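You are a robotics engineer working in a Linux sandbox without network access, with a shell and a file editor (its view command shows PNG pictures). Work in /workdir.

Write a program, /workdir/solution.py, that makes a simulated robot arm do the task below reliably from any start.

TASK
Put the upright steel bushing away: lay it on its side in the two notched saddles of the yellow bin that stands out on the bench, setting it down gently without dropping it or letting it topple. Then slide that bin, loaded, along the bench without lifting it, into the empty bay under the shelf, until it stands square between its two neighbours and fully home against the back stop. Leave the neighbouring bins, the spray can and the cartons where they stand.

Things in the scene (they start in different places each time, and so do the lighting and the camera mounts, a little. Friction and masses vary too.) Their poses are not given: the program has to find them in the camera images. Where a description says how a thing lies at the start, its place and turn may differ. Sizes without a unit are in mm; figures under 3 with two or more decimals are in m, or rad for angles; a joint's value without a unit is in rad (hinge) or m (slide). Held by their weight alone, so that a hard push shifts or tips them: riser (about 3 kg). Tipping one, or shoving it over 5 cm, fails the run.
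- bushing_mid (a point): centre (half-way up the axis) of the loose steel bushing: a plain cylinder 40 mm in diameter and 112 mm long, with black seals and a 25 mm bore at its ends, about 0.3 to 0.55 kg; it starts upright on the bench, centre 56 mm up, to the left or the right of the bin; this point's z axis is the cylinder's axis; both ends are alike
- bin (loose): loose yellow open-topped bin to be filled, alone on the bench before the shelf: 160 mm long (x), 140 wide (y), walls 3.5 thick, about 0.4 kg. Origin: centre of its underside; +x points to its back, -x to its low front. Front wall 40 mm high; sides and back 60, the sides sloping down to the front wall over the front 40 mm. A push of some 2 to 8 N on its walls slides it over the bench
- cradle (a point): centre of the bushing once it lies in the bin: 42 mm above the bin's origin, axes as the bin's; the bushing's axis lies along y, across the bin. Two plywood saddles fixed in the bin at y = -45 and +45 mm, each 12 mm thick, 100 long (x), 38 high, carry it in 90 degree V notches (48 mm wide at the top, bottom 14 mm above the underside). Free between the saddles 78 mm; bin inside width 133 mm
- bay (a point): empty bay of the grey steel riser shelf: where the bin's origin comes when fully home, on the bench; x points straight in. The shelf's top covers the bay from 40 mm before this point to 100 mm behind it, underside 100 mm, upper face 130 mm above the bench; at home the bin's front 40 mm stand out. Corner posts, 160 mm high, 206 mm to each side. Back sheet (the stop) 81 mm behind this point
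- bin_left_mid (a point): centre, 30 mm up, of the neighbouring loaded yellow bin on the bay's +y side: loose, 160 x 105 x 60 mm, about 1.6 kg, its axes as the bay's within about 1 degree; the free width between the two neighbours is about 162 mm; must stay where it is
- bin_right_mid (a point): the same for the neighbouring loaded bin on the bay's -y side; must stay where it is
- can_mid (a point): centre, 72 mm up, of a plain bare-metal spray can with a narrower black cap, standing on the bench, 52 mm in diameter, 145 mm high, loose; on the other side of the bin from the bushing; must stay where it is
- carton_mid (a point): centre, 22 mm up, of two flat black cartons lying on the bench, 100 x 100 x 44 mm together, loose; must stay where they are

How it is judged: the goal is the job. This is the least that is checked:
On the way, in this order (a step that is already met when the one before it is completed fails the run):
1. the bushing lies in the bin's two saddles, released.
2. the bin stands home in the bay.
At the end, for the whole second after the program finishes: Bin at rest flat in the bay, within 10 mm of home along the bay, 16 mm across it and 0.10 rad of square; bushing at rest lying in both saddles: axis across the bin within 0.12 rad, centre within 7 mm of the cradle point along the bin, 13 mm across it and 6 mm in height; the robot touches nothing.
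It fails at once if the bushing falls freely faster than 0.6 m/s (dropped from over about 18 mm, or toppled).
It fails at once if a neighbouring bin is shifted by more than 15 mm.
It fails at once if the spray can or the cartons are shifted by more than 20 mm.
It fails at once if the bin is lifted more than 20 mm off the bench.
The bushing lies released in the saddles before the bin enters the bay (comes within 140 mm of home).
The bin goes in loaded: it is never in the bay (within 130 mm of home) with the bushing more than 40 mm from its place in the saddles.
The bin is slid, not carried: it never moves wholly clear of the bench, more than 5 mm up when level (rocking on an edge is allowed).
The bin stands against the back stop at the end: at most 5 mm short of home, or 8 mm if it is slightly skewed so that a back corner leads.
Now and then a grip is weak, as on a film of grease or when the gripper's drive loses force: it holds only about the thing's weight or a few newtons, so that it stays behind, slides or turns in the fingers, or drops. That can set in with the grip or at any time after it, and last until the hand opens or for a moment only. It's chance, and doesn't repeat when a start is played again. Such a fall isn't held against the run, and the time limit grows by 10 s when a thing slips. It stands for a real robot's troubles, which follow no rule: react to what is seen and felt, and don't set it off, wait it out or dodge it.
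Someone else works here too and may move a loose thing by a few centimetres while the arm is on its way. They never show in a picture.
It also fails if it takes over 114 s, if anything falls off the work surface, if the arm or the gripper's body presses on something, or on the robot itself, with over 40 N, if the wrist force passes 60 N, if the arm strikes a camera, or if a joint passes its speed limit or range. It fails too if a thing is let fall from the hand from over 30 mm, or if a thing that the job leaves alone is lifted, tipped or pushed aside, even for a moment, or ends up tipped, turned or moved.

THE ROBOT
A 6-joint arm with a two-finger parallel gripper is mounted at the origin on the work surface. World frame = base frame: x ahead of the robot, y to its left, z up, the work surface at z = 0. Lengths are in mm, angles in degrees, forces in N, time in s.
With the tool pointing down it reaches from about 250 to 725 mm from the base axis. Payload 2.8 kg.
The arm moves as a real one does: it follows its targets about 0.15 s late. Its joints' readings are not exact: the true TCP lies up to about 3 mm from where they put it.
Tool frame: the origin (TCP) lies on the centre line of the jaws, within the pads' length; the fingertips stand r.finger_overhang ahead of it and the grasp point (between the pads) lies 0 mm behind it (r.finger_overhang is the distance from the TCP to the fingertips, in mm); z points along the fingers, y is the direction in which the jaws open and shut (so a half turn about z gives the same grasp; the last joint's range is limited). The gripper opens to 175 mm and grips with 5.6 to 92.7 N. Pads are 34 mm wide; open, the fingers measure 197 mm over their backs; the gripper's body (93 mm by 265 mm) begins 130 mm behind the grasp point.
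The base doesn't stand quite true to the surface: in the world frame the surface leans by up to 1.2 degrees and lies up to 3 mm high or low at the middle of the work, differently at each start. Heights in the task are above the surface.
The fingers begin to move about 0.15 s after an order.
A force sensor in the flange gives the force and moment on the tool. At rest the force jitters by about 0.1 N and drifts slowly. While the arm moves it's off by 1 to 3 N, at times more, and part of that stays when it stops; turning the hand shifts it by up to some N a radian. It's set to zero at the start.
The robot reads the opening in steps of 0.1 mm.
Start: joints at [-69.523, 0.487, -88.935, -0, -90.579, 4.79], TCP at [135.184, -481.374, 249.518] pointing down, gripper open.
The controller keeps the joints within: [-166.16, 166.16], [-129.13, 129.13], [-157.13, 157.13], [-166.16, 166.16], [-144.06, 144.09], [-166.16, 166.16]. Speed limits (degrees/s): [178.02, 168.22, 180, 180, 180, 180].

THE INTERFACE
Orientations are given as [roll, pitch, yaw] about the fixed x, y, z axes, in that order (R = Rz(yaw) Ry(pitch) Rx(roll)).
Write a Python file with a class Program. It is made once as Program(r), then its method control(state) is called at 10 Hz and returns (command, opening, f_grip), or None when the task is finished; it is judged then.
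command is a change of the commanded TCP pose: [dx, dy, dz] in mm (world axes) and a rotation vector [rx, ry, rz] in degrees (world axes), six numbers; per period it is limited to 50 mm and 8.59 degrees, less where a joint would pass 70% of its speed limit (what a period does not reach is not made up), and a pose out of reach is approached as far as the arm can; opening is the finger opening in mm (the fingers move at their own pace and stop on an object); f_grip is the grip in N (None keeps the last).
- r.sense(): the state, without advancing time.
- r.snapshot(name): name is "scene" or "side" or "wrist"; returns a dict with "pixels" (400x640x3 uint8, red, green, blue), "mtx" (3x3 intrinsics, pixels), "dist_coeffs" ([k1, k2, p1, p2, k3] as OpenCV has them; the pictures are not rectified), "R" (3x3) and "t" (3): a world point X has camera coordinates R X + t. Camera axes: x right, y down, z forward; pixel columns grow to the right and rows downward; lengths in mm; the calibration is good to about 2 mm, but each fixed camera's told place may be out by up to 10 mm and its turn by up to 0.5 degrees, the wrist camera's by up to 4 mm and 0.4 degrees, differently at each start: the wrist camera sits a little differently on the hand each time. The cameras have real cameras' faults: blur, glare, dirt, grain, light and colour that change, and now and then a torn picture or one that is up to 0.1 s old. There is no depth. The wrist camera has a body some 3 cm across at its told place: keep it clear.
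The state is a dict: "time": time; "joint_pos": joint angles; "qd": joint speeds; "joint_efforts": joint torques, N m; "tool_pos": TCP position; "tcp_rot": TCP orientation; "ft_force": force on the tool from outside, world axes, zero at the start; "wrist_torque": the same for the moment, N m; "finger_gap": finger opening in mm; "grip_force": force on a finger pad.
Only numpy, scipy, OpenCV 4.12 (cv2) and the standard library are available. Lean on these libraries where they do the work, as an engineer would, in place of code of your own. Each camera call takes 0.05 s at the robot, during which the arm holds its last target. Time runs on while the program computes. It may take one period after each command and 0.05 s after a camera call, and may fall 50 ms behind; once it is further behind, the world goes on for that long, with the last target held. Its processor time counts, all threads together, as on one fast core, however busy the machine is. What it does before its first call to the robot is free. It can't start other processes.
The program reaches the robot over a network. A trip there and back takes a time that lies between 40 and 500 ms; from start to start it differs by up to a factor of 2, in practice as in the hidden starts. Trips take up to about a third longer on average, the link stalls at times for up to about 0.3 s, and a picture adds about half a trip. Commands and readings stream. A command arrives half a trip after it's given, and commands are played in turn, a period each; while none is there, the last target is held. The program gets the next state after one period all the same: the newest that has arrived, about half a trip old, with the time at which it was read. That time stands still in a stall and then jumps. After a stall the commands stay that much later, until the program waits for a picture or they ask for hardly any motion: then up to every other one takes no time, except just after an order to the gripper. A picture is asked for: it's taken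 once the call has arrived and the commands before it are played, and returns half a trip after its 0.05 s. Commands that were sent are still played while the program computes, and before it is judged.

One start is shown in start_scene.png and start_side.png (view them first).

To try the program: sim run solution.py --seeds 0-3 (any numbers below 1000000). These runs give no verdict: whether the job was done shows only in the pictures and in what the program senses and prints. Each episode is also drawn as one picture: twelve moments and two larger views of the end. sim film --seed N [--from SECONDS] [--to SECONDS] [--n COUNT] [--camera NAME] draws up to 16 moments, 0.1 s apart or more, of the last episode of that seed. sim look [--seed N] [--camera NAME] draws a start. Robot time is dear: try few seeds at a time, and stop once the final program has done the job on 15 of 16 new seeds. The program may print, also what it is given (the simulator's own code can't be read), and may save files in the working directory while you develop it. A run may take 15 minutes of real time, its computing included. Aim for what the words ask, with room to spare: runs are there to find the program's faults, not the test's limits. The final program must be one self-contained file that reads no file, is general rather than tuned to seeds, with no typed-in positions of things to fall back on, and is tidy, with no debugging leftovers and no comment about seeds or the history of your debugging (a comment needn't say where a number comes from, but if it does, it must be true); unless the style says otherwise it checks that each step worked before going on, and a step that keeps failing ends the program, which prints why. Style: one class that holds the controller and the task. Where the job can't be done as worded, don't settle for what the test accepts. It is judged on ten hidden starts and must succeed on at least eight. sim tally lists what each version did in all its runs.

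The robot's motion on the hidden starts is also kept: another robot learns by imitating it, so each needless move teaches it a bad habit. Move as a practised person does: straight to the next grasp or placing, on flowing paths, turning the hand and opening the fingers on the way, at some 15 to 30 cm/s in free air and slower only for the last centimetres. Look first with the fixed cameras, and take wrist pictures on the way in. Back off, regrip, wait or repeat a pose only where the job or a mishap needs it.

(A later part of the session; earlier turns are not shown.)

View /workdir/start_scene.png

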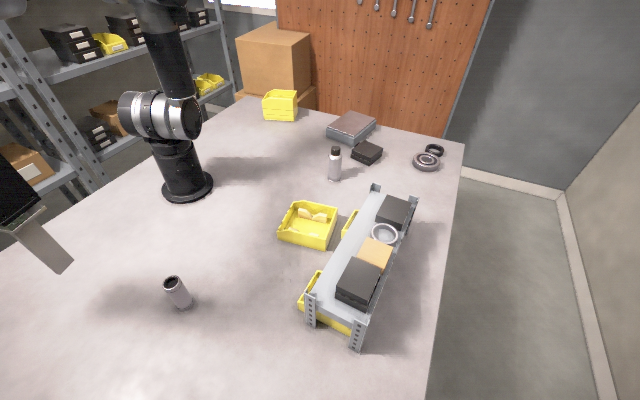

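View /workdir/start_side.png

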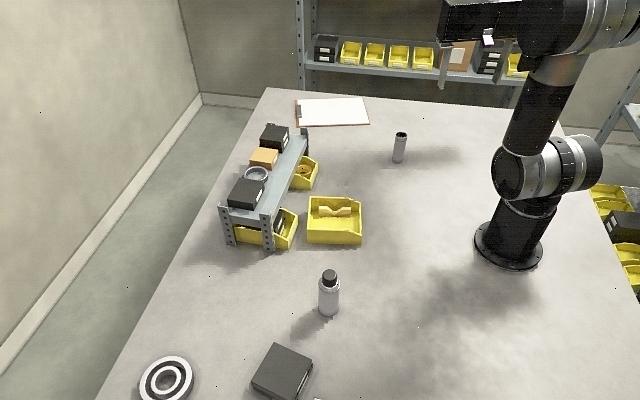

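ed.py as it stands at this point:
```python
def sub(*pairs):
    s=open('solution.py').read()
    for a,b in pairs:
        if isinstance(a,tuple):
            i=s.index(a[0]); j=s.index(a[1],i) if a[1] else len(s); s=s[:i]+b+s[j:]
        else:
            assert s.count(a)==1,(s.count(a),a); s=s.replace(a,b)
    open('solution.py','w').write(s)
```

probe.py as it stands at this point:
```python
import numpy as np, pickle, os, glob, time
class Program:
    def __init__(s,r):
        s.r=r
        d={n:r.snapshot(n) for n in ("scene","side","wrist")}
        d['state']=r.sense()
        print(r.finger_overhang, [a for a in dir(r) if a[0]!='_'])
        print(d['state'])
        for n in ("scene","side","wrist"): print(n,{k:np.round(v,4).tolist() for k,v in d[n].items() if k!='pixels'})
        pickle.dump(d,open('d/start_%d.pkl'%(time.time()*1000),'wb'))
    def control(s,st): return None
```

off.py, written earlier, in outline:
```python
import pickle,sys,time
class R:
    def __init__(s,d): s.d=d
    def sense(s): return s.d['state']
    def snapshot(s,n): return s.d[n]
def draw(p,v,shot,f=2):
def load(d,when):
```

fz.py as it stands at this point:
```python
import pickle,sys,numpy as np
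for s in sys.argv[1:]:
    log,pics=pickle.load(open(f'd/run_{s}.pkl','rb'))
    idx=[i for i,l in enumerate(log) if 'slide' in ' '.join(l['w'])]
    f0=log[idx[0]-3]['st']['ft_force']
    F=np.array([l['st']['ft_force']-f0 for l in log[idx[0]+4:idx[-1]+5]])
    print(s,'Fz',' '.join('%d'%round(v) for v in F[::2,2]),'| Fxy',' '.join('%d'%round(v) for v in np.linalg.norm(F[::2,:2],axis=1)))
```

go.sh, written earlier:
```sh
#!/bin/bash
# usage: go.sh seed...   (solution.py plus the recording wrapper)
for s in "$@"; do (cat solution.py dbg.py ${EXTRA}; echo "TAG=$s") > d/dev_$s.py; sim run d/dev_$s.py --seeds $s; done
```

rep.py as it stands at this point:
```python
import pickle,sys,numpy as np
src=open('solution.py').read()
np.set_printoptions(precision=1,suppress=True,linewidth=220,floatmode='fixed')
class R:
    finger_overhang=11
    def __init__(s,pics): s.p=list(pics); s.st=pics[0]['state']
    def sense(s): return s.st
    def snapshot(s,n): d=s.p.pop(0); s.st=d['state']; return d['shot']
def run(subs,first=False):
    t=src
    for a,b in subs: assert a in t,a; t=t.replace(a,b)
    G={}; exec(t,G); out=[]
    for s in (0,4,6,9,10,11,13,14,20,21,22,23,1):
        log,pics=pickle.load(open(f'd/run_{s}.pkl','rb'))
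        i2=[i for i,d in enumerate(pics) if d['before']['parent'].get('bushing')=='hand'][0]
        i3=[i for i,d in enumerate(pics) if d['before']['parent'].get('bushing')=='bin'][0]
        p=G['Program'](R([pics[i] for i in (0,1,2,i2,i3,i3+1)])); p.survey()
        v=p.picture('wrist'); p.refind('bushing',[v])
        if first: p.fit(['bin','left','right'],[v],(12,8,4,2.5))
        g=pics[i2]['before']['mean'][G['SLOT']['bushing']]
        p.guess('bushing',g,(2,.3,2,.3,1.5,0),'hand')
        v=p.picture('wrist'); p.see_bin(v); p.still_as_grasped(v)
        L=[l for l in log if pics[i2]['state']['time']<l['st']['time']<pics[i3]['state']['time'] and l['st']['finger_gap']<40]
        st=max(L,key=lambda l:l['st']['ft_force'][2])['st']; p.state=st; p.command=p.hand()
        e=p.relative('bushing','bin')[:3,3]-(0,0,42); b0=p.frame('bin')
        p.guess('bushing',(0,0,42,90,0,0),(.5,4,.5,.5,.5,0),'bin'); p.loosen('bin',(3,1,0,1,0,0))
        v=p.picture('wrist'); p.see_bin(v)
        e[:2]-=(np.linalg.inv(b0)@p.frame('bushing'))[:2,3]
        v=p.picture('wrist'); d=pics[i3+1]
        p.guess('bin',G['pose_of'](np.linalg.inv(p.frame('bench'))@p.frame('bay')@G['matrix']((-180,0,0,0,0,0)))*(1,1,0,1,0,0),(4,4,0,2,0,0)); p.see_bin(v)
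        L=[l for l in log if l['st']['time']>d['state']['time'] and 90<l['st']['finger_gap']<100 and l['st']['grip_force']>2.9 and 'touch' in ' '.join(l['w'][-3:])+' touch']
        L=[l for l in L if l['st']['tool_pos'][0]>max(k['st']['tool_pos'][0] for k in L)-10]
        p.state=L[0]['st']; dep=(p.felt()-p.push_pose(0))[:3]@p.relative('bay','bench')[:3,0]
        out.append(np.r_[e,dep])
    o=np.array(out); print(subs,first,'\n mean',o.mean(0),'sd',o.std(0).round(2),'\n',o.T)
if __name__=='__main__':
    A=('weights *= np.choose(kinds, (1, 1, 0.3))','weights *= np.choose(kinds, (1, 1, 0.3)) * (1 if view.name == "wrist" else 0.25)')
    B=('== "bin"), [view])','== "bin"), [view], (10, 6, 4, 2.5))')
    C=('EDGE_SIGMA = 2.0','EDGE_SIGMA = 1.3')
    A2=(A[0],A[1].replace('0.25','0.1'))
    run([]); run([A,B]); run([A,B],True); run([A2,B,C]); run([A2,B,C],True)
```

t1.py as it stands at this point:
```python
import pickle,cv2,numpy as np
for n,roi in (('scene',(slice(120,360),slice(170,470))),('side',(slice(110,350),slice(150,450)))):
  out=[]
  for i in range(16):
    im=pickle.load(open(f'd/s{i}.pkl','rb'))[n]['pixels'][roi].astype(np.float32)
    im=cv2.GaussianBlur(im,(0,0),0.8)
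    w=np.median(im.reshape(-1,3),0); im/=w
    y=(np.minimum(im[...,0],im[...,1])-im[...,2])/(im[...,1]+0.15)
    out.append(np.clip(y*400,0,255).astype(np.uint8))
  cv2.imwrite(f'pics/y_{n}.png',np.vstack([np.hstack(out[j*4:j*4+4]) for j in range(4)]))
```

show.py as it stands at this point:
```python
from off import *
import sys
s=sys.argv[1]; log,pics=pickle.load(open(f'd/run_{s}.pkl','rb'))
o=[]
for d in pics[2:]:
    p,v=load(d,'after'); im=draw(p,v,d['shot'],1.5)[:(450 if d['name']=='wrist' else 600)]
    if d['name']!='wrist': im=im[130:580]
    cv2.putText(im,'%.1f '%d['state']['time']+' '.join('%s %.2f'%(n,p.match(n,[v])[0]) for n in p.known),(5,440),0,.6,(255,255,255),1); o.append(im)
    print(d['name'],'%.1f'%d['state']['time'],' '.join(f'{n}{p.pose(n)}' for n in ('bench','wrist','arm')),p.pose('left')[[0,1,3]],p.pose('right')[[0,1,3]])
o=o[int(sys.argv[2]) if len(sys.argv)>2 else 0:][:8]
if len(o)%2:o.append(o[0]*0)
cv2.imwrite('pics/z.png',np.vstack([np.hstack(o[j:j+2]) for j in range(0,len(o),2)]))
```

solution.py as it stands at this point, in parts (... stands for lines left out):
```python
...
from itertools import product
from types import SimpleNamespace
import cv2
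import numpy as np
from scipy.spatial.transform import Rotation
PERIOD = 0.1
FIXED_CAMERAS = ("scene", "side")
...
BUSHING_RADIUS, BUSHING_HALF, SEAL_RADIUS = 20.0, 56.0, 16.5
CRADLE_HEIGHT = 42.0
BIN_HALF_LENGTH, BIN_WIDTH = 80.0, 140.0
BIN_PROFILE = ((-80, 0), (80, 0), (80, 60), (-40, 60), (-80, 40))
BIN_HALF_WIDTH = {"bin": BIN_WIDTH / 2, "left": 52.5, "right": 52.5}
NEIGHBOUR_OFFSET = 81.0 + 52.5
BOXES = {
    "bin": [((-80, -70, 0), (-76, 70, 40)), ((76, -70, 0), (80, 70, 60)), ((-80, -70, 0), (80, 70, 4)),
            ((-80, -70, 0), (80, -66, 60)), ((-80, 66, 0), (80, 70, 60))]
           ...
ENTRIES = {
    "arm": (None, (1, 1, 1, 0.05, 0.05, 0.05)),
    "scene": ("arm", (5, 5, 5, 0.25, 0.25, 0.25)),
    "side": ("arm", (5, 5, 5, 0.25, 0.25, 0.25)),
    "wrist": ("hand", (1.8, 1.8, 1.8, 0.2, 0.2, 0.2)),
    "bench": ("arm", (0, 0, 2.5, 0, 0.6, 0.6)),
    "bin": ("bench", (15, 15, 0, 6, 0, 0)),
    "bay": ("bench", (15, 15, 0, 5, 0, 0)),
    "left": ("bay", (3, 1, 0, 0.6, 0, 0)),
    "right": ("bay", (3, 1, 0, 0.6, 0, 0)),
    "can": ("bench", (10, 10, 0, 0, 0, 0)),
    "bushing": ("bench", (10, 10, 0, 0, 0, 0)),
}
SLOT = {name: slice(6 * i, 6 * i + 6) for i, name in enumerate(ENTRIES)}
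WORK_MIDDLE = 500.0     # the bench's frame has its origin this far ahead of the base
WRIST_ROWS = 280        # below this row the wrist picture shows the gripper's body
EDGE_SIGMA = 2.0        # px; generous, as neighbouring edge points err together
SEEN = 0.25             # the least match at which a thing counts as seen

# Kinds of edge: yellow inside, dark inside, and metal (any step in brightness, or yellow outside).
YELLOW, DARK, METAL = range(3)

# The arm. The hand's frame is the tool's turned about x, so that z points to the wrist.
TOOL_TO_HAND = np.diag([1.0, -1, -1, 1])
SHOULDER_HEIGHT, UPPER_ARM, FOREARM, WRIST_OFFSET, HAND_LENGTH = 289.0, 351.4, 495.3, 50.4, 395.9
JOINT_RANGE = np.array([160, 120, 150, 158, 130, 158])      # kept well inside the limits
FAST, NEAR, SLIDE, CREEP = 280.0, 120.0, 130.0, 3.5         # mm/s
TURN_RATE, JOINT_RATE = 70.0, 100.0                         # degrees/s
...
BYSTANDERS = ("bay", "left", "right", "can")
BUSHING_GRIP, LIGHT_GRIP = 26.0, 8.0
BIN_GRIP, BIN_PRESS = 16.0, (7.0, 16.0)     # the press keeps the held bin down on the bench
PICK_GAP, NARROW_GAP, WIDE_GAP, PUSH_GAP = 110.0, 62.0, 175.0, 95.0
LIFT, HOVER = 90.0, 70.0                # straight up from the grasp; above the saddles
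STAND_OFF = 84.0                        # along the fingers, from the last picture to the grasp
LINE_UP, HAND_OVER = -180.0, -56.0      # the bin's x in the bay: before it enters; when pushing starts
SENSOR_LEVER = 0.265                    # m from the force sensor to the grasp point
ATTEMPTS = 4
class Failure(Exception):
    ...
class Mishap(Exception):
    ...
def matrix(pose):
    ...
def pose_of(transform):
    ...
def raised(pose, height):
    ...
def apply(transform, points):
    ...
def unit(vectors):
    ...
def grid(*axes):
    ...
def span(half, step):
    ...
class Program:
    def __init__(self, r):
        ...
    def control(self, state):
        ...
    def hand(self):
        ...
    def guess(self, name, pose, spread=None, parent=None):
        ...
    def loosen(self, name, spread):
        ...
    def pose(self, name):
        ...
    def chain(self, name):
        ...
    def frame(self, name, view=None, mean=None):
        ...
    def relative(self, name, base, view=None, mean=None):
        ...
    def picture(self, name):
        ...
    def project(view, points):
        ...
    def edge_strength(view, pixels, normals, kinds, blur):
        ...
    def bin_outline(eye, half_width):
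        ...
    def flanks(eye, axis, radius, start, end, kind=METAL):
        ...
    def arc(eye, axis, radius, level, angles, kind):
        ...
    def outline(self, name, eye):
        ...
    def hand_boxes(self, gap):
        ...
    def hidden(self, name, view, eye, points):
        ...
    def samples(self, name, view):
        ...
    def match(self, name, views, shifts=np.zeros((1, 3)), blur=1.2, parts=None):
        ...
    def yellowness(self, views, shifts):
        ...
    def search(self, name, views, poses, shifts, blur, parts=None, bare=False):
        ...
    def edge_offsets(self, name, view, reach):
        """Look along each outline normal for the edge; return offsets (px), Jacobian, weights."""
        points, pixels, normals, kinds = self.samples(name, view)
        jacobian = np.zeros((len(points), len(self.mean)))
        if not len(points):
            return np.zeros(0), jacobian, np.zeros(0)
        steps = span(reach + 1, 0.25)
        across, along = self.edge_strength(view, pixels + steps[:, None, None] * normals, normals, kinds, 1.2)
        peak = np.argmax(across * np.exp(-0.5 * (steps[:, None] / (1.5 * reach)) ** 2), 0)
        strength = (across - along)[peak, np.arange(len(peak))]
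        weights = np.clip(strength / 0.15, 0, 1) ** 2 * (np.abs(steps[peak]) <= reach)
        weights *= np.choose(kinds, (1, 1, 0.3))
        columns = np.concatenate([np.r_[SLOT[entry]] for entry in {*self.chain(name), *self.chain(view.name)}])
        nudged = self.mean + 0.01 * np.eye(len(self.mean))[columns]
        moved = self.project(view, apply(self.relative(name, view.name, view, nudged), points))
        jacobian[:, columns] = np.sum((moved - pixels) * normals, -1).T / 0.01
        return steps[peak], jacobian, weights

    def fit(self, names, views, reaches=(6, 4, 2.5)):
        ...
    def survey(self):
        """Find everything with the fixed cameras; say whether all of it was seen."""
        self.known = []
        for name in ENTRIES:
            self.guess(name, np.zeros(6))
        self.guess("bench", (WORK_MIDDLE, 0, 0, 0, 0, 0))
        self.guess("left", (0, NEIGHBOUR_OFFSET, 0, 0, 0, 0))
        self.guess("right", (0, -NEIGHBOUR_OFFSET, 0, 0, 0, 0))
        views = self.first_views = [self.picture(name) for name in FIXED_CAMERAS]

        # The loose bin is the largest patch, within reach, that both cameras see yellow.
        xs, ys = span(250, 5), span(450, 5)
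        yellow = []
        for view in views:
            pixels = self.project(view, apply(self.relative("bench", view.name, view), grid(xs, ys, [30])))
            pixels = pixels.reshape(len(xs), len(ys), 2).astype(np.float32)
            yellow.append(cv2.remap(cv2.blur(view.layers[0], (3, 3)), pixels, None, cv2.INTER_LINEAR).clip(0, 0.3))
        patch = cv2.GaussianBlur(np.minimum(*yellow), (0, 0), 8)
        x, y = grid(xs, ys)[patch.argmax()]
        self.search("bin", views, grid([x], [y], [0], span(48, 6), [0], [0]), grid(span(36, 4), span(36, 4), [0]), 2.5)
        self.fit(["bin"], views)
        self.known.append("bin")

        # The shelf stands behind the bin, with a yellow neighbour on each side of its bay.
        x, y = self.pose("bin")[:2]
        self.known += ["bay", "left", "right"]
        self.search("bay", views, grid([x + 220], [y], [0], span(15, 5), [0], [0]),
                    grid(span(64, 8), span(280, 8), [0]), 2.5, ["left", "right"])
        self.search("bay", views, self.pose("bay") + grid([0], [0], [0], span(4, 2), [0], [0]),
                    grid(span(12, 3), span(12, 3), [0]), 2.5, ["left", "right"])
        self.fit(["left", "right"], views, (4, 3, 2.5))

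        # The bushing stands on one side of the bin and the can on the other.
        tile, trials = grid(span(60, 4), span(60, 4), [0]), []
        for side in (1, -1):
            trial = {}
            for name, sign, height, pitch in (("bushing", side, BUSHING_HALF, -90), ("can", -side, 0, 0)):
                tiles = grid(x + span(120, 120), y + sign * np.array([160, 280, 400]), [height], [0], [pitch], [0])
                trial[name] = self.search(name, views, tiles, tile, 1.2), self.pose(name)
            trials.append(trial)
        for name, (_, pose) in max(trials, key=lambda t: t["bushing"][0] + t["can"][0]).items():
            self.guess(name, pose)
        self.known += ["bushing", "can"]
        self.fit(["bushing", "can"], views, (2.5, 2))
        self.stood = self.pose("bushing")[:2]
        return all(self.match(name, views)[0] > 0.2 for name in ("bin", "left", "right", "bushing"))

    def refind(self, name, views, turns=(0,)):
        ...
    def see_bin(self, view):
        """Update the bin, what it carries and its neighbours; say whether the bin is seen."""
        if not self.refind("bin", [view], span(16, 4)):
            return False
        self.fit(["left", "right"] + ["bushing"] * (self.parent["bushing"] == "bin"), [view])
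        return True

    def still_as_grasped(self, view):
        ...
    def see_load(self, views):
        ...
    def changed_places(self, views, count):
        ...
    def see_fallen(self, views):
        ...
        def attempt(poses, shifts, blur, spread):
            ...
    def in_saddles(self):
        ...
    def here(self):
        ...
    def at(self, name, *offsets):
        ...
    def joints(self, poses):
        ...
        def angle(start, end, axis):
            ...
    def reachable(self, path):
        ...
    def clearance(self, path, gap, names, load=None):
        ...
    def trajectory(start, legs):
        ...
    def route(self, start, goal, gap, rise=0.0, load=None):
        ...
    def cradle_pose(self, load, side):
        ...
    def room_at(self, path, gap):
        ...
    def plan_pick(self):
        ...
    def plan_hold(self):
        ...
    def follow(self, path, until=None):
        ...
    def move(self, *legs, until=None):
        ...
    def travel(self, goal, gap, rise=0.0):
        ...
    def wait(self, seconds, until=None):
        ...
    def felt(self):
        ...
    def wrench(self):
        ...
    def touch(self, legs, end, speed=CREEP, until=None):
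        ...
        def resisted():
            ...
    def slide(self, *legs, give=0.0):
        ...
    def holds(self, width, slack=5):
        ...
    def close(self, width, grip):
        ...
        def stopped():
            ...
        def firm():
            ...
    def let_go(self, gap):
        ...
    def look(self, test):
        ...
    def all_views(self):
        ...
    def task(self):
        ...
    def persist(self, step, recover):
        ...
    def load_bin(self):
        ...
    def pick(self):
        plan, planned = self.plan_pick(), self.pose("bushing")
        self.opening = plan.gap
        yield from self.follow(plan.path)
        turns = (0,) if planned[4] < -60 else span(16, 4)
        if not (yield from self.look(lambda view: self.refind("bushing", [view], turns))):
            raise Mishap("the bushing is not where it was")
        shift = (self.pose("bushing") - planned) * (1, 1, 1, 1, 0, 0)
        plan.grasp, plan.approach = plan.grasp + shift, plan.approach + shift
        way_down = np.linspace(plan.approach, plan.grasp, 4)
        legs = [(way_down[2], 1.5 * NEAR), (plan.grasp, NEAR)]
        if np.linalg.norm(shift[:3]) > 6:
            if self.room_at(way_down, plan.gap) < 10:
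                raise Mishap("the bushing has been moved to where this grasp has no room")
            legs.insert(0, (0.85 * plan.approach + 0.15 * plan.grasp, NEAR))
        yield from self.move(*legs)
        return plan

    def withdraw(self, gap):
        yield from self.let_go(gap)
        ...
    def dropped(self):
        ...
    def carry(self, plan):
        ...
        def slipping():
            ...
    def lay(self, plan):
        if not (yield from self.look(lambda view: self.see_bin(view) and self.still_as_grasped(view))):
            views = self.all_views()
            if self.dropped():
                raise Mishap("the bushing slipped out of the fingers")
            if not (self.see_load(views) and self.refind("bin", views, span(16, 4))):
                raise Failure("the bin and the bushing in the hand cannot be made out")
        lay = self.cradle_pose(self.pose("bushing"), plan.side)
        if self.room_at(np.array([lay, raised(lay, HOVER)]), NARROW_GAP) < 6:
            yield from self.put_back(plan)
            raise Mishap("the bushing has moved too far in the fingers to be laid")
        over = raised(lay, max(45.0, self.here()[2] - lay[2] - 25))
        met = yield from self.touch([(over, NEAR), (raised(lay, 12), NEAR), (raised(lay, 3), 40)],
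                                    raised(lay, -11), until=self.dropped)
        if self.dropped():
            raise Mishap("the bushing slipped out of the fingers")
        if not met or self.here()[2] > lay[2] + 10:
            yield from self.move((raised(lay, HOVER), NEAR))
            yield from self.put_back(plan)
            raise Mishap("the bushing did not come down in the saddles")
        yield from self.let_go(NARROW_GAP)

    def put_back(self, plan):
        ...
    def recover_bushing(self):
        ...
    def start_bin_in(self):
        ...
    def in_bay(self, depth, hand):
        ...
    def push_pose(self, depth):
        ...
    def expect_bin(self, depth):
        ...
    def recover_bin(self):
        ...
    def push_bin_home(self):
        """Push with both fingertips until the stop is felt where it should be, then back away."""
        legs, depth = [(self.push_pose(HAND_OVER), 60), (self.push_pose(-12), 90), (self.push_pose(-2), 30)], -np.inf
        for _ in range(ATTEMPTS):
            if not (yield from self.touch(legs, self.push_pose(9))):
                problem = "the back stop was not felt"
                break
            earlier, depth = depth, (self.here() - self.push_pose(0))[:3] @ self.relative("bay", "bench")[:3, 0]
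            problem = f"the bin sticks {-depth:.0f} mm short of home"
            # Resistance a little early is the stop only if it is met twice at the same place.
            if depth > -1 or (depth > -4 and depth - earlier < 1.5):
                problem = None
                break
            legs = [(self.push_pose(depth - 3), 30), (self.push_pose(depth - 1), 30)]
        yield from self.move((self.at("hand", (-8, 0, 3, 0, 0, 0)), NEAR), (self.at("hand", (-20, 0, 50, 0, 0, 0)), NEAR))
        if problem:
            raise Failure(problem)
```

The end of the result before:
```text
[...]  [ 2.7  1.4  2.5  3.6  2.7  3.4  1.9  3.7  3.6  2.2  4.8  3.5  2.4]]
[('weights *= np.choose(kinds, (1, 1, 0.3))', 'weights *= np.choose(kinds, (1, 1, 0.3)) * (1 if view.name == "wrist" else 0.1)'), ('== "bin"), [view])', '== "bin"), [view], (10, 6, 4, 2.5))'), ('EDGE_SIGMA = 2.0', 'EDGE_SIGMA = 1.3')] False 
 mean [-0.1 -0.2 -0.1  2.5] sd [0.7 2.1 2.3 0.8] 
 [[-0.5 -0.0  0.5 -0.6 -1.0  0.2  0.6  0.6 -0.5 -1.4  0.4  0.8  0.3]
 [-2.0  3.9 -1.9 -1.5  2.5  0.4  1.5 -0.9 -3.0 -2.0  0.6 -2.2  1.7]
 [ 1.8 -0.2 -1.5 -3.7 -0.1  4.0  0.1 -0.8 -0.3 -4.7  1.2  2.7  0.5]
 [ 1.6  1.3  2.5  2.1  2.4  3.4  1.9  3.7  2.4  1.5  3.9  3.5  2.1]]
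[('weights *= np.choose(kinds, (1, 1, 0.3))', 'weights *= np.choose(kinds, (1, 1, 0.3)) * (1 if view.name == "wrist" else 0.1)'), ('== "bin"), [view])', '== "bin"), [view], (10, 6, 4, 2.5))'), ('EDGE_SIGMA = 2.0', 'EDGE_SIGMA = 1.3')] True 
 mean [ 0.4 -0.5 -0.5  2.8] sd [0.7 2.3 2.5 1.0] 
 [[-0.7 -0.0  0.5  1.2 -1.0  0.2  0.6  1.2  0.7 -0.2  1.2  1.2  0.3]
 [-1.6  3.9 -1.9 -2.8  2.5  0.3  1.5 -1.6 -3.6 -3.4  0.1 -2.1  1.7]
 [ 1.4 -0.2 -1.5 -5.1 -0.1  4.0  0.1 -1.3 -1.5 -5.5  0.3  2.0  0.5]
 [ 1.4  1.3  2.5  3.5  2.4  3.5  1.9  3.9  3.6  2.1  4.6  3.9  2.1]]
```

```bash
cd /workdir; python3 - <<'E'
from ed import sub
sub(
('weights *= np.choose(kinds, (1, 1, 0.3))','weights *= np.choose(kinds, (1, 1, 0.3)) * (1 if view.name == "wrist" else 0.12)'),
('== "bin"), [view])','== "bin"), [view], (10, 6, 4, 2.5))'),
('EDGE_SIGMA = 2.0','EDGE_SIGMA = 1.3'),
("(raised(lay, 3), 40)","(raised(lay, 4), 40)"),("raised(lay, -11)","raised(lay, -12)"),
("(self.push_pose(-2), 30)]","(self.push_pose(-1), 30)]"),
("if depth > -1 or","if depth > -0.3 or"),
("[160, 280, 400]","[140, 260, 380, 500]"),
(("        way_down = np.linspace","        return plan\n"),'''        legs = []
        if np.linalg.norm(shift[:3]) > 6:
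            if self.room_at(np.linspace(plan.approach, plan.grasp, 4), plan.gap) > 10:
                legs = [(0.85 * plan.approach + 0.15 * plan.grasp, NEAR)]
            else:
                plan = self.plan_pick()
                yield from self.follow(plan.path)
        yield from self.move(*legs, ((plan.approach + 2 * plan.grasp) / 3, 1.5 * NEAR), (plan.grasp, NEAR))
'''))
E
for s in $(seq 100 131); do sim run probe.py --seeds $s >/dev/null; mv d/start_1*???????.pkl d/s$s.pkl; done
cat > t4.py <<'E'
from off import *
o=[]
for i in [*range(16),*range(100,132)]:
    d=pickle.load(open(f'd/s{i}.pkl','rb'));p=Program(R(d));t=time.process_time();ok=p.survey()
    b=p.relative('bin','bay'); pl=p.plan_pick(); t=time.process_time()-t;h=p.plan_hold()
    rooms=p.room_at(np.linspace(pl.approach,pl.grasp,4),pl.gap),p.room_at(pl.lay[None],62),p.route(pl.lay,p.at('bin',raised(h,85)),175,63)[0],p.clearance(np.linspace(p.at('bin',h),p.in_bay(-180,h),5),175,BYSTANDERS)
    print(i,ok,'%.2f'%t,'rel',b[:2,3].round(),'bu',p.pose('bushing')[:2].round(),'can',p.pose('can')[:2].round(),' '.join('%.2f'%p.match(n,p.first_views)[0] for n in p.known if n!='bay'),pl.grasp[3:5],pl.side,h[4],np.round(rooms))
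    if i>=100: o.append(draw(p,p.first_views[1],d['side'],1)[100:350,160:410])
cv2.imwrite('pics/z.png',np.vstack([np.hstack(o[j*8:j*8+8]) for j in range(4)]))
E
OMP_NUM_THREADS=1 python3 t4.py
```

View /workdir/pics/z.png

```text
0 True 0.70 rel [-205. -141.] bu [ 56. 304.] can [ -43. -343.] 0.77 0.59 0.65 0.45 0.67 [ 75. -45.] 1 -18.0 [40. 23. 25. 50.]
1 True 0.83 rel [-188.  -11.] bu [  66. -284.] can [-17. 268.] 0.83 0.63 0.73 0.89 0.78 [-60. -45.] -1 -18.0 [28. 25. 25. 50.]
2 True 0.77 rel [-204.  -65.] bu [  48. -253.] can [ 12. 351.] 0.89 0.56 0.61 0.85 0.71 [ 30. -45.] 1 -18.0 [50. 42. 25. 50.]
3 True 0.74 rel [-185.   52.] bu [-116.  336.] can [ -88. -258.] 0.86 0.53 0.61 0.85 0.77 [105. -45.] 1 -18.0 [50. 32. 25. 50.]
4 True 0.75 rel [-231.  -26.] bu [   9. -317.] can [-12. 326.] 0.84 0.64 0.68 0.88 0.69 [-90. -45.] -1 -18.0 [36. 42. 25. 50.]
5 True 0.73 rel [-212.  131.] bu [-51. 219.] can [  -8. -279.] 0.82 0.67 0.74 0.90 0.84 [ 90. -45.] 1 -18.0 [50. 42. 25. 50.]
6 True 0.71 rel [-224.  192.] bu [-76. 288.] can [ -32. -291.] 0.89 0.77 0.61 0.86 0.81 [105. -45.] 1 -9.0 [50. 42. 26. 15.]
7 True 0.67 rel [-215.   -1.] bu [ 64. 246.] can [ -37. -346.] 0.88 0.63 0.69 0.75 0.69 [ 75. -45.] 1 -18.0 [24. 42. 25. 50.]
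8 True 0.73 rel [-219. -137.] bu [ -26. -422.] can [-43. 315.] 0.82 0.59 0.71 0.85 0.51 [-120.  -45.] -1 -18.0 [50. 42. 25. 50.]
9 True 0.76 rel [-199.   34.] bu [  23. -340.] can [-32. 319.] 0.81 0.59 0.69 0.89 0.72 [ 30. -52.] 1 -18.0 [50. 36. 26. 50.]
10 True 0.66 rel [-198.   47.] bu [-113.  237.] can [ -52. -248.] 0.88 0.65 0.59 0.77 0.75 [105. -45.] 1 -18.0 [50. 42. 25. 50.]
11 True 0.73 rel [-207.  -46.] bu [-26. 206.] can [  25. -354.] 0.84 0.66 0.71 0.78 0.78 [ 90. -45.] 1 -18.0 [50. 42. 25. 50.]
12 True 0.74 rel [-217.  -94.] bu [-98. 235.] can [ -44. -229.] 0.85 0.66 0.73 0.84 0.77 [105. -45.] 1 -18.0 [50. 42. 25. 46.]
13 True 0.75 rel [-197.   42.] bu [ -41. -383.] can [-29. 238.] 0.83 0.64 0.51 0.90 0.84 [-90. -45.] -1 -18.0 [36. 24. 25. 50.]
14 True 0.76 rel [-198.  169.] bu [  34. -161.] can [-85. 334.] 0.86 0.53 0.58 0.91 0.85 [ 45. -45.] 1 -18.0 [50. 23. 25. 50.]
15 True 0.75 rel [-190.    8.] bu [-99. 246.] can [ -54. -304.] 0.85 0.61 0.38 0.85 0.86 [105. -45.] 1 -18.0 [50. 42. 25. 50.]
100 True 0.82 rel [-209.   78.] bu [  60. -376.] can [ 30. 305.] 0.78 0.56 0.60 0.77 0.65 [-15. -45.] 1 -18.0 [50. 31. 25. 50.]
101 True 0.82 rel [-220.   64.] bu [ -54. -310.] can [-58. 301.] 0.78 0.53 0.58 0.77 0.76 [ 30. -45.] 1 -18.0 [50. 42. 25. 50.]
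102 True 0.89 rel [-171.    3.] bu [ -37. -427.] can [-17. 234.] 0.76 0.43 0.43 0.80 0.76 [ 30. -60.] 1 -18.0 [50. 28. 22. 50.]
103 True 0.84 rel [-212.  -14.] bu [ -25. -393.] can [-25. 235.] 0.89 0.60 0.76 0.92 0.76 [-105.  -45.] -1 -18.0 [50. 42. 25. 19.]
104 True 0.74 rel [-196.  -24.] bu [  9. 268.] can [ -49. -311.] 0.83 0.55 0.58 0.90 0.54 [ 90. -45.] 1 -18.0 [30. 29. 25. 50.]
105 True 0.77 rel [-191. -123.] bu [-35. 328.] can [ -31. -285.] 0.77 0.46 0.53 0.73 0.66 [ 90. -45.] 1 -18.0 [35. 19. 25. 50.]
106 True 0.90 rel [-195.   -4.] bu [-51. 406.] can [ -49. -352.] 0.81 0.69 0.68 0.79 0.86 [120. -45.] -1 -18.0 [50. 42. 25. 50.]
107 True 0.76 rel [-195.   25.] bu [-145. -306.] can [-42. 264.] 0.86 0.61 0.69 0.80 0.82 [ 30. -45.] 1 -18.0 [50. 42. 25. 50.]
108 True 0.75 rel [-214.   31.] bu [-125.  212.] can [ -78. -316.] 0.90 0.67 0.63 0.88 0.71 [105. -45.] 1 -18.0 [50. 23. 25. 50.]
109 True 0.80 rel [-200. -169.] bu [-11. 226.] can [  -4. -283.] 0.88 0.72 0.80 0.92 0.70 [ 90. -45.] 1 -18.0 [42. 42. 25. 50.]
110 True 0.76 rel [-198.   -1.] bu [  87. -320.] can [-42. 314.] 0.81 0.68 0.65 0.66 0.76 [ 15. -45.] 1 -18.0 [50. 34. 25. 50.]
111 True 0.77 rel [-218.   42.] bu [ -63. -395.] can [-78. 300.] 0.85 0.61 0.70 0.81 0.67 [-15. -45.] 1 -18.0 [50. 42. 25. 50.]
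112 True 0.83 rel [-202.   -0.] bu [-161.  359.] can [ -43. -325.] 0.85 0.54 0.57 0.58 0.70 [120. -45.] 1 -18.0 [50. 39. 25. 50.]
113 True 0.82 rel [-206.   18.] bu [ 34. 284.] can [  20. -343.] 0.82 0.58 0.67 0.62 0.81 [ 75. -45.] 1 -18.0 [30. 42. 25. 50.]
114 True 0.78 rel [-201.  -38.] bu [-36. 180.] can [ -66. -263.] 0.85 0.44 0.60 0.88 0.76 [ 90. -45.] 1 -18.0 [50. 42. 25. 47.]
115 True 0.78 rel [-206.  -87.] bu [-155. -365.] can [ -4. 280.] 0.77 0.53 0.66 0.88 0.75 [ 30. -45.] 1 -18.0 [50. 34. 25. 50.]
116 True 0.88 rel [-190.  -11.] bu [ 16. 402.] can [ -42. -290.] 0.84 0.60 0.71 0.76 0.81 [-30. -45.] -1 -18.0 [50. 37. 25. 50.]
117 True 0.92 rel [-226.  161.] bu [-106. -397.] can [ -4. 272.] 0.88 0.73 0.58 0.82 0.77 [-90. -45.] -1 -18.0 [50. 30. 25. 50.]
118 True 0.79 rel [-223.   29.] bu [  99. -278.] can [-22. 285.] 0.82 0.65 0.71 0.96 0.75 [ 30. -45.] 1 -18.0 [50. 39. 25. 50.]
119 True 0.75 rel [-218.   11.] bu [  -3. -433.] can [-59. 260.] 0.77 0.63 0.64 0.50 0.68 [-105.  -45.] -1 -18.0 [31. 42. 25. 50.]
120 True 1.00 rel [-196.  123.] bu [-82. 213.] can [ -79. -313.] 0.84 0.58 0.44 0.83 0.67 [-75. -45.] -1 0.0 [50. 20. 26. 13.]
121 True 0.76 rel [-211.  -55.] bu [-118. -228.] can [  5. 279.] 0.88 0.73 0.70 0.84 0.73 [ 45. -45.] 1 -18.0 [50. 22. 25. 50.]
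122 True 0.78 rel [-205.  -15.] bu [ -42. -334.] can [-29. 313.] 0.77 0.51 0.48 0.78 0.63 [ 30. -45.] 1 -18.0 [50. 38. 25. 50.]
123 True 0.84 rel [-222.   16.] bu [  36. -263.] can [ -7. 235.] 0.69 0.34 0.37 0.81 0.73 [ 45. -52.] 1 -18.0 [50. 40. 26. 50.]
124 True 0.78 rel [-201. -154.] bu [-29. 422.] can [  10. -272.] 0.66 0.51 0.59 0.68 0.74 [ 90. -45.] 1 -18.0 [36. 22. 25. 50.]
125 True 0.98 rel [-200.   22.] bu [-17. 329.] can [ -63. -325.] 0.87 0.67 0.71 0.78 0.84 [-45. -45.] -1 -18.0 [50. 42. 25. 50.]
126 True 0.85 rel [-192.  -63.] bu [   3. -137.] can [-39. 286.] 0.79 0.43 0.60 0.79 0.79 [-90. -45.] -1 -18.0 [21. 35. 25. 50.]
127 True 0.88 rel [-195.  -47.] bu [ 43. 364.] can [ -63. -314.] 0.79 0.50 0.50 0.89 0.79 [-45. -45.] -1 -18.0 [50. 39. 25. 50.]
128 True 0.82 rel [-206.  -25.] bu [ 114. -331.] can [ 41. 232.] 0.67 0.62 0.54 0.80 0.51 [ 30. -60.] 1 -18.0 [50. 27. 22. 50.]
129 True 0.83 rel [-211.   59.] bu [-150. -305.] can [ 33. 263.] 0.79 0.53 0.66 0.82 0.60 [ 45. -52.] 1 -18.0 [50. 27. 26. 50.]
130 True 0.71 rel [-195.  -29.] bu [-92. 272.] can [ -56. -261.] 0.68 0.42 0.45 0.87 0.85 [105. -45.] 1 -18.0 [50. 23. 25. 50.]
131 True 0.76 rel [-214.  -83.] bu [ 62. 156.] can [ -85. -319.] 0.89 0.72 0.74 0.94 0.80 [ 75. -45.] 1 -18.0 [27. 24. 25. 50.]
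```

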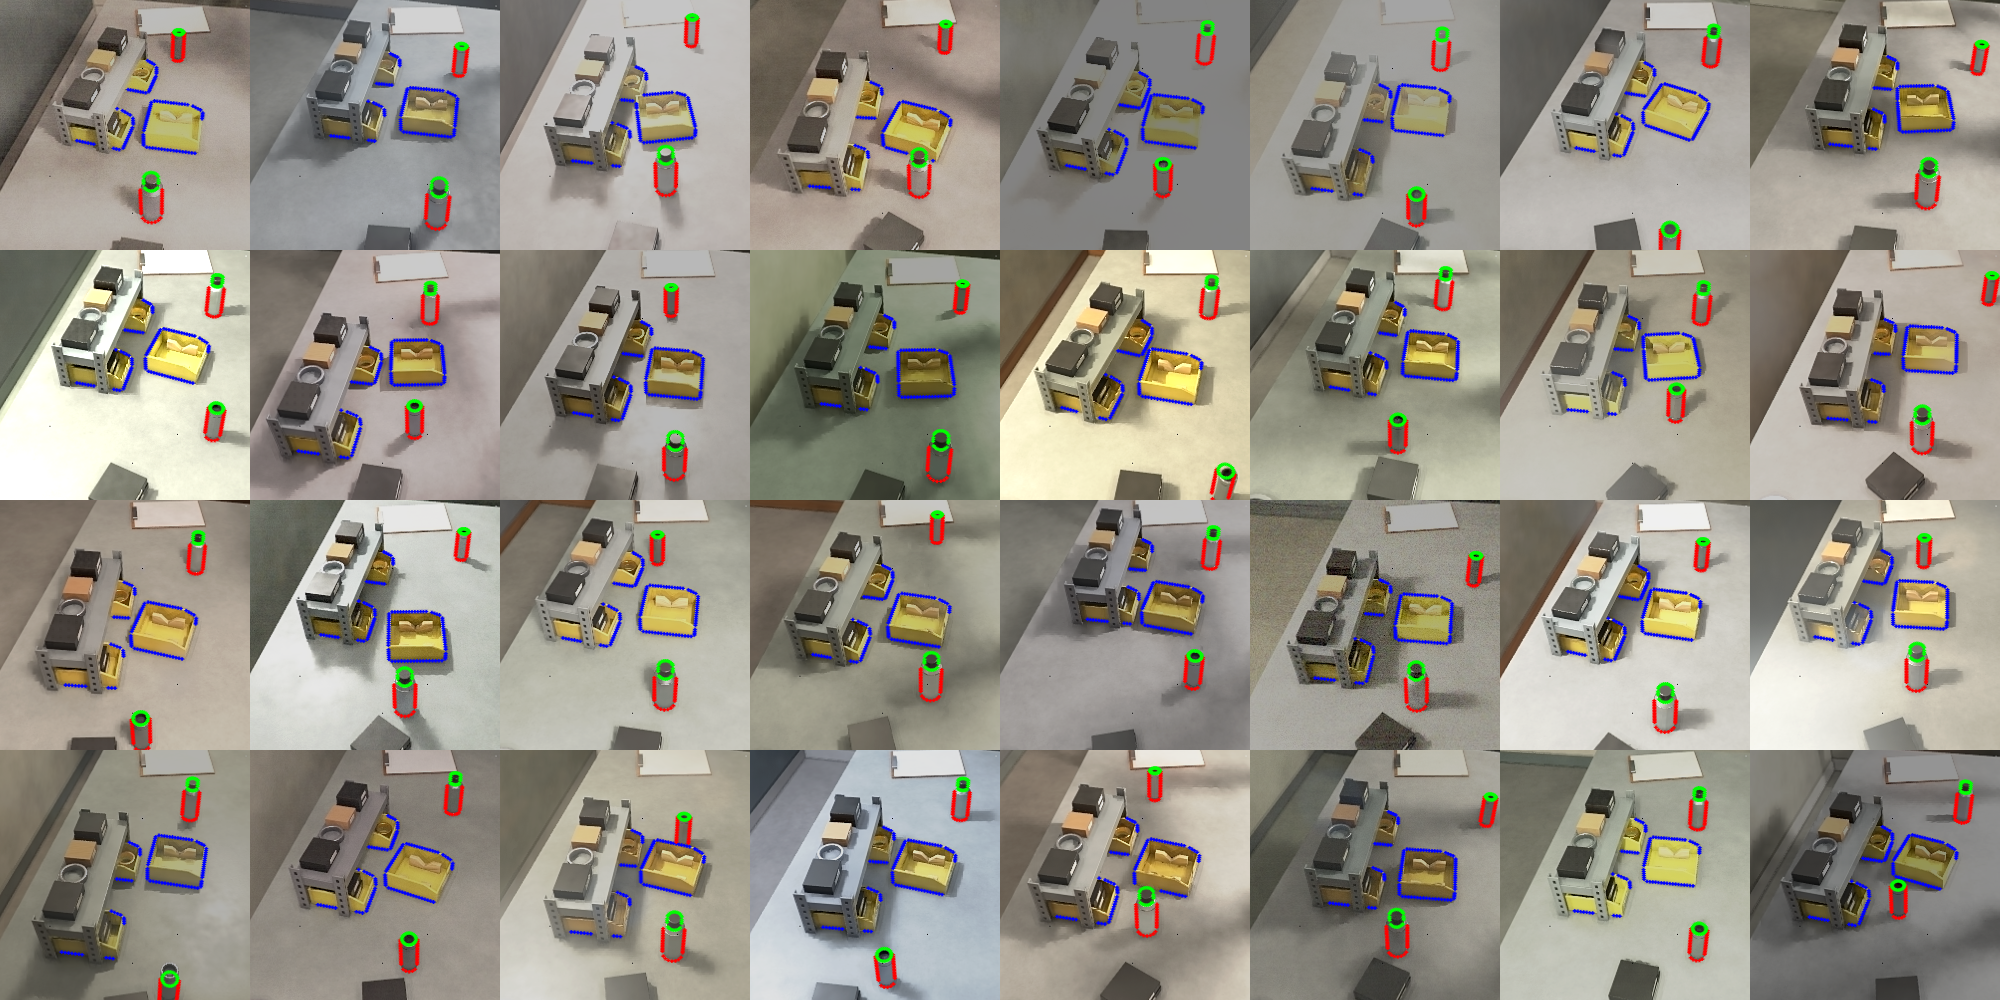

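```bash
cd /workdir; python3 -c "
from off import *
d=pickle.load(open('d/s124.pkl','rb'));p=Program(R(d));p.survey()
print([p.match('bushing',[v]) for v in p.first_views],p.pose('side'),p.pose('scene'))
cv2.imwrite('pics/z0.png',np.hstack([draw(p,p.first_views[1],d['side'],4)[1000:1600,1000:1600],draw(p,p.first_views[0],d['scene'],4)[300:900,1000:1600]]))"; ./go.sh 124 102 120 126 128 116 | grep -v "^1 run\|drawn"; python3 fz.py 124 102 120 126 128 116
```

View /workdir/pics/z0.png

```text
[array([0.8]), array([0.5])] [-2.7  0.3 -1.  -0.  -0.1  0. ] [-3.  -0.5  0.3  0.  -0.1  0. ]
seed 124: ran (30.72 s, 1.13 s of it while the program computed)
  peaks (forces smoothed over 0.04 s; joint_speed as a share of its limit): {'wrist_N': 15.25, 'joint_speed': 0.4}
  printed:
      look 5.8 True bin 0.00 bushing 0.51 bin [-201.4 -154.    -2.8] bu bench [-21.6 393.7  56.    0.  -90. ]
      look 11.0 True bin 0.56 bushing 0.37 bin [-196.3 -163.1   -2.3] bu hand [ -0.1  -0.    4.1  -0.  -44.9]
      touch True 3.2 past brink t=13.7
      look 17.7 True bin 0.82 bushing 0.81 bin [-198.  -158.6   -3.1] bu bin [-0.1 -0.7 41.9 90.   0. ]
      look 21.6 True bin 0.89 bushing 0.74 bin [-181.5   -0.5    0.6] bu bin [-0.2 -0.7 41.8 89.9  0. ]
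      touch True 4.2 past brink t=28.2
    Done: the loaded bin stands home in its bay.
seed 102: ran (26.87 s, 1.26 s of it while the program computed)
  peaks (forces smoothed over 0.04 s; joint_speed as a share of its limit): {'wrist_N': 15.81, 'joint_speed': 0.51}; upsets: ['bushing was moved 26 mm at 3.4 s']
  printed:
      look 4.3 True bin 0.34 bushing 0.86 bin [-171.7    3.1   16. ] bu bench [ -55.8 -410.1   56.     0.   -90. ]
      look 9.6 True bin 0.50 bushing 0.46 bin [-171.1    0.6   16.6] bu hand [ -1.4   0.    4.6   0.  -30.3]
      touch True 4.6 past brink t=12.7
      look 16.4 True bin 0.86 bushing 0.84 bin [-170.8    1.5   16.5] bu bin [-0.3 -1.6 41.9 90.  -0. ]
      look 19.2 True bin 0.83 bushing 0.78 bin [-177.8    0.9    1.2] bu bin [-0.4 -1.4 41.8 89.9 -0. ]
      touch True 1.6 past brink t=24.6
    Done: the loaded bin stands home in its bay.
seed 120: ran (26.67 s, 1.38 s of it while the program computed)
  peaks (forces smoothed over 0.04 s; joint_speed as a share of its limit): {'wrist_N': 12.6, 'joint_speed': 0.54}
  printed:
      look 5.6 True bin 0.53 bushing 0.73 bin [-195.7  123.5   -6.2] bu bench [-80.1 211.2  56.    0.  -90. ]
      look 10.3 True bin 0.69 bushing 0.94 bin [-195.9  125.3   -6.4] bu hand [ -1.5   0.1   4.1   0.1 -45.6]
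      touch True -0.4 past brink t=11.9
      look 15.4 True bin 0.72 bushing 0.58 bin [-195.1  125.    -5.5] bu bin [-0.1 -2.  42.  90.  -0. ]
      look 19.0 True bin 0.73 bushing 0.39 bin [-179.6   -0.2    0.2] bu bin [-0.1 -1.8 42.1 90.  -0. ]
      touch True 1.0 past brink t=24.4
    Done: the loaded bin stands home in its bay.
seed 126: ran (26.56 s, 1.27 s of it while the program computed)
  peaks (forces smoothed over 0.04 s; joint_speed as a share of its limit): {'wrist_N': 12.15, 'joint_speed': 0.45}; upsets: ['bushing was moved 18 mm at 3.5 s']
  printed:
      look 4.6 True bin 0.00 bushing 0.83 bin [-191.5  -62.6  -10.8] bu bench [   3.  -125.7   56.     0.   -90. ]
      look 9.5 True bin 0.61 bushing 0.86 bin [-194.6  -63.5  -11.5] bu hand [ -1.4   0.    4.2   0.  -45.8]
      touch True -0.9 past brink t=11.1
      look 14.8 True bin 0.78 bushing 0.75 bin [-192.5  -62.4  -11.5] bu bin [-0.2  3.4 42.  90.  -0. ]
      look 17.8 True bin 0.78 bushing 0.82 bin [-179.4   -3.5   -0.5] bu bin [-0.3  3.3 41.9 90.   0. ]
      touch True 4.2 past brink t=24.2
    Done: the loaded bin stands home in its bay.
seed 128: ran (26.53 s, 1.32 s of it while the program computed)
  peaks (forces smoothed over 0.04 s; joint_speed as a share of its limit): {'wrist_N': 14.7, 'joint_speed': 0.52}
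  printed:
      look 4.2 True bin 0.38 bushing 0.77 bin [-206.4  -24.7   -5.6] bu bench [ 117.6 -335.    56.     0.   -90. ]
      look 9.1 True bin 0.69 bushing 0.97 bin [-206.   -24.1   -6.6] bu hand [ -2.2  -0.    4.1  -0.1 -30.2]
      touch True 3.5 past brink t=11.6
      look 15.3 True bin 0.88 bushing 0.79 bin [-204.2  -25.6   -6.6] bu bin [ 0.1  0.7 42.  90.   0. ]
      look 18.0 True bin 0.88 bushing 0.65 bin [-180.4   -3.1   -0.2] bu bin [ 0.1  0.6 41.9 90.   0. ]
      touch True 3.7 past brink t=24.2
    Done: the loaded bin stands home in its bay.
seed 116: ran (29.68 s, 1.22 s of it while the program computed)
  peaks (forces smoothed over 0.04 s; joint_speed as a share of its limit): {'wrist_N': 14.81, 'joint_speed': 0.51}
  printed:
      look 6.3 True bin 0.43 bushing 0.86 bin [-189.5  -11.2  -11.5] bu bench [ 20.9 402.8  56.    0.  -90. ]
      look 11.6 True bin 0.65 bushing 0.93 bin [-189.3   -9.4  -12.4] bu hand [  0.2   0.    4.8   0.  -45.1]
      touch True 3.4 past brink t=14.2
      look 18.3 True bin 0.80 bushing 0.72 bin [-188.9  -11.8  -12.1] bu bin [ 0.  -0.5 42.  90.   0. ]
      look 21.3 True bin 0.78 bushing 0.77 bin [-180.5   -0.6   -0.9] bu bin [-0.2 -0.5 41.9 90.   0. ]
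      touch True 1.8 past brink t=27.3
    Done: the loaded bin stands home in its bay.
124 Fz 0 0 2 2 2 2 2 -2 0 0 1 4 5 5 5 5 | Fxy 3 3 3 3 2 3 3 2 2 3 4 4 5 5 3 3
102 Fz 6 6 6 6 16 11 12 11 10 14 | Fxy 4 4 3 3 7 6 6 6 5 5
120 Fz 2 -2 1 1 1 2 -2 -1 0 7 9 8 6 9 8 | Fxy 4 2 3 3 3 2 1 2 3 4 5 4 4 4 4
126 Fz 5 7 7 7 9 7 5 6 4 3 -1 -5 | Fxy 2 4 2 3 3 5 4 3 3 2 1 1
128 Fz 10 11 9 12 11 9 9 9 6 7 6 | Fxy 5 4 4 5 6 5 4 5 4 3 4
116 Fz 7 8 9 11 14 10 11 10 9 10 | Fxy 3 2 3 4 6 6 6 5 4 3
```

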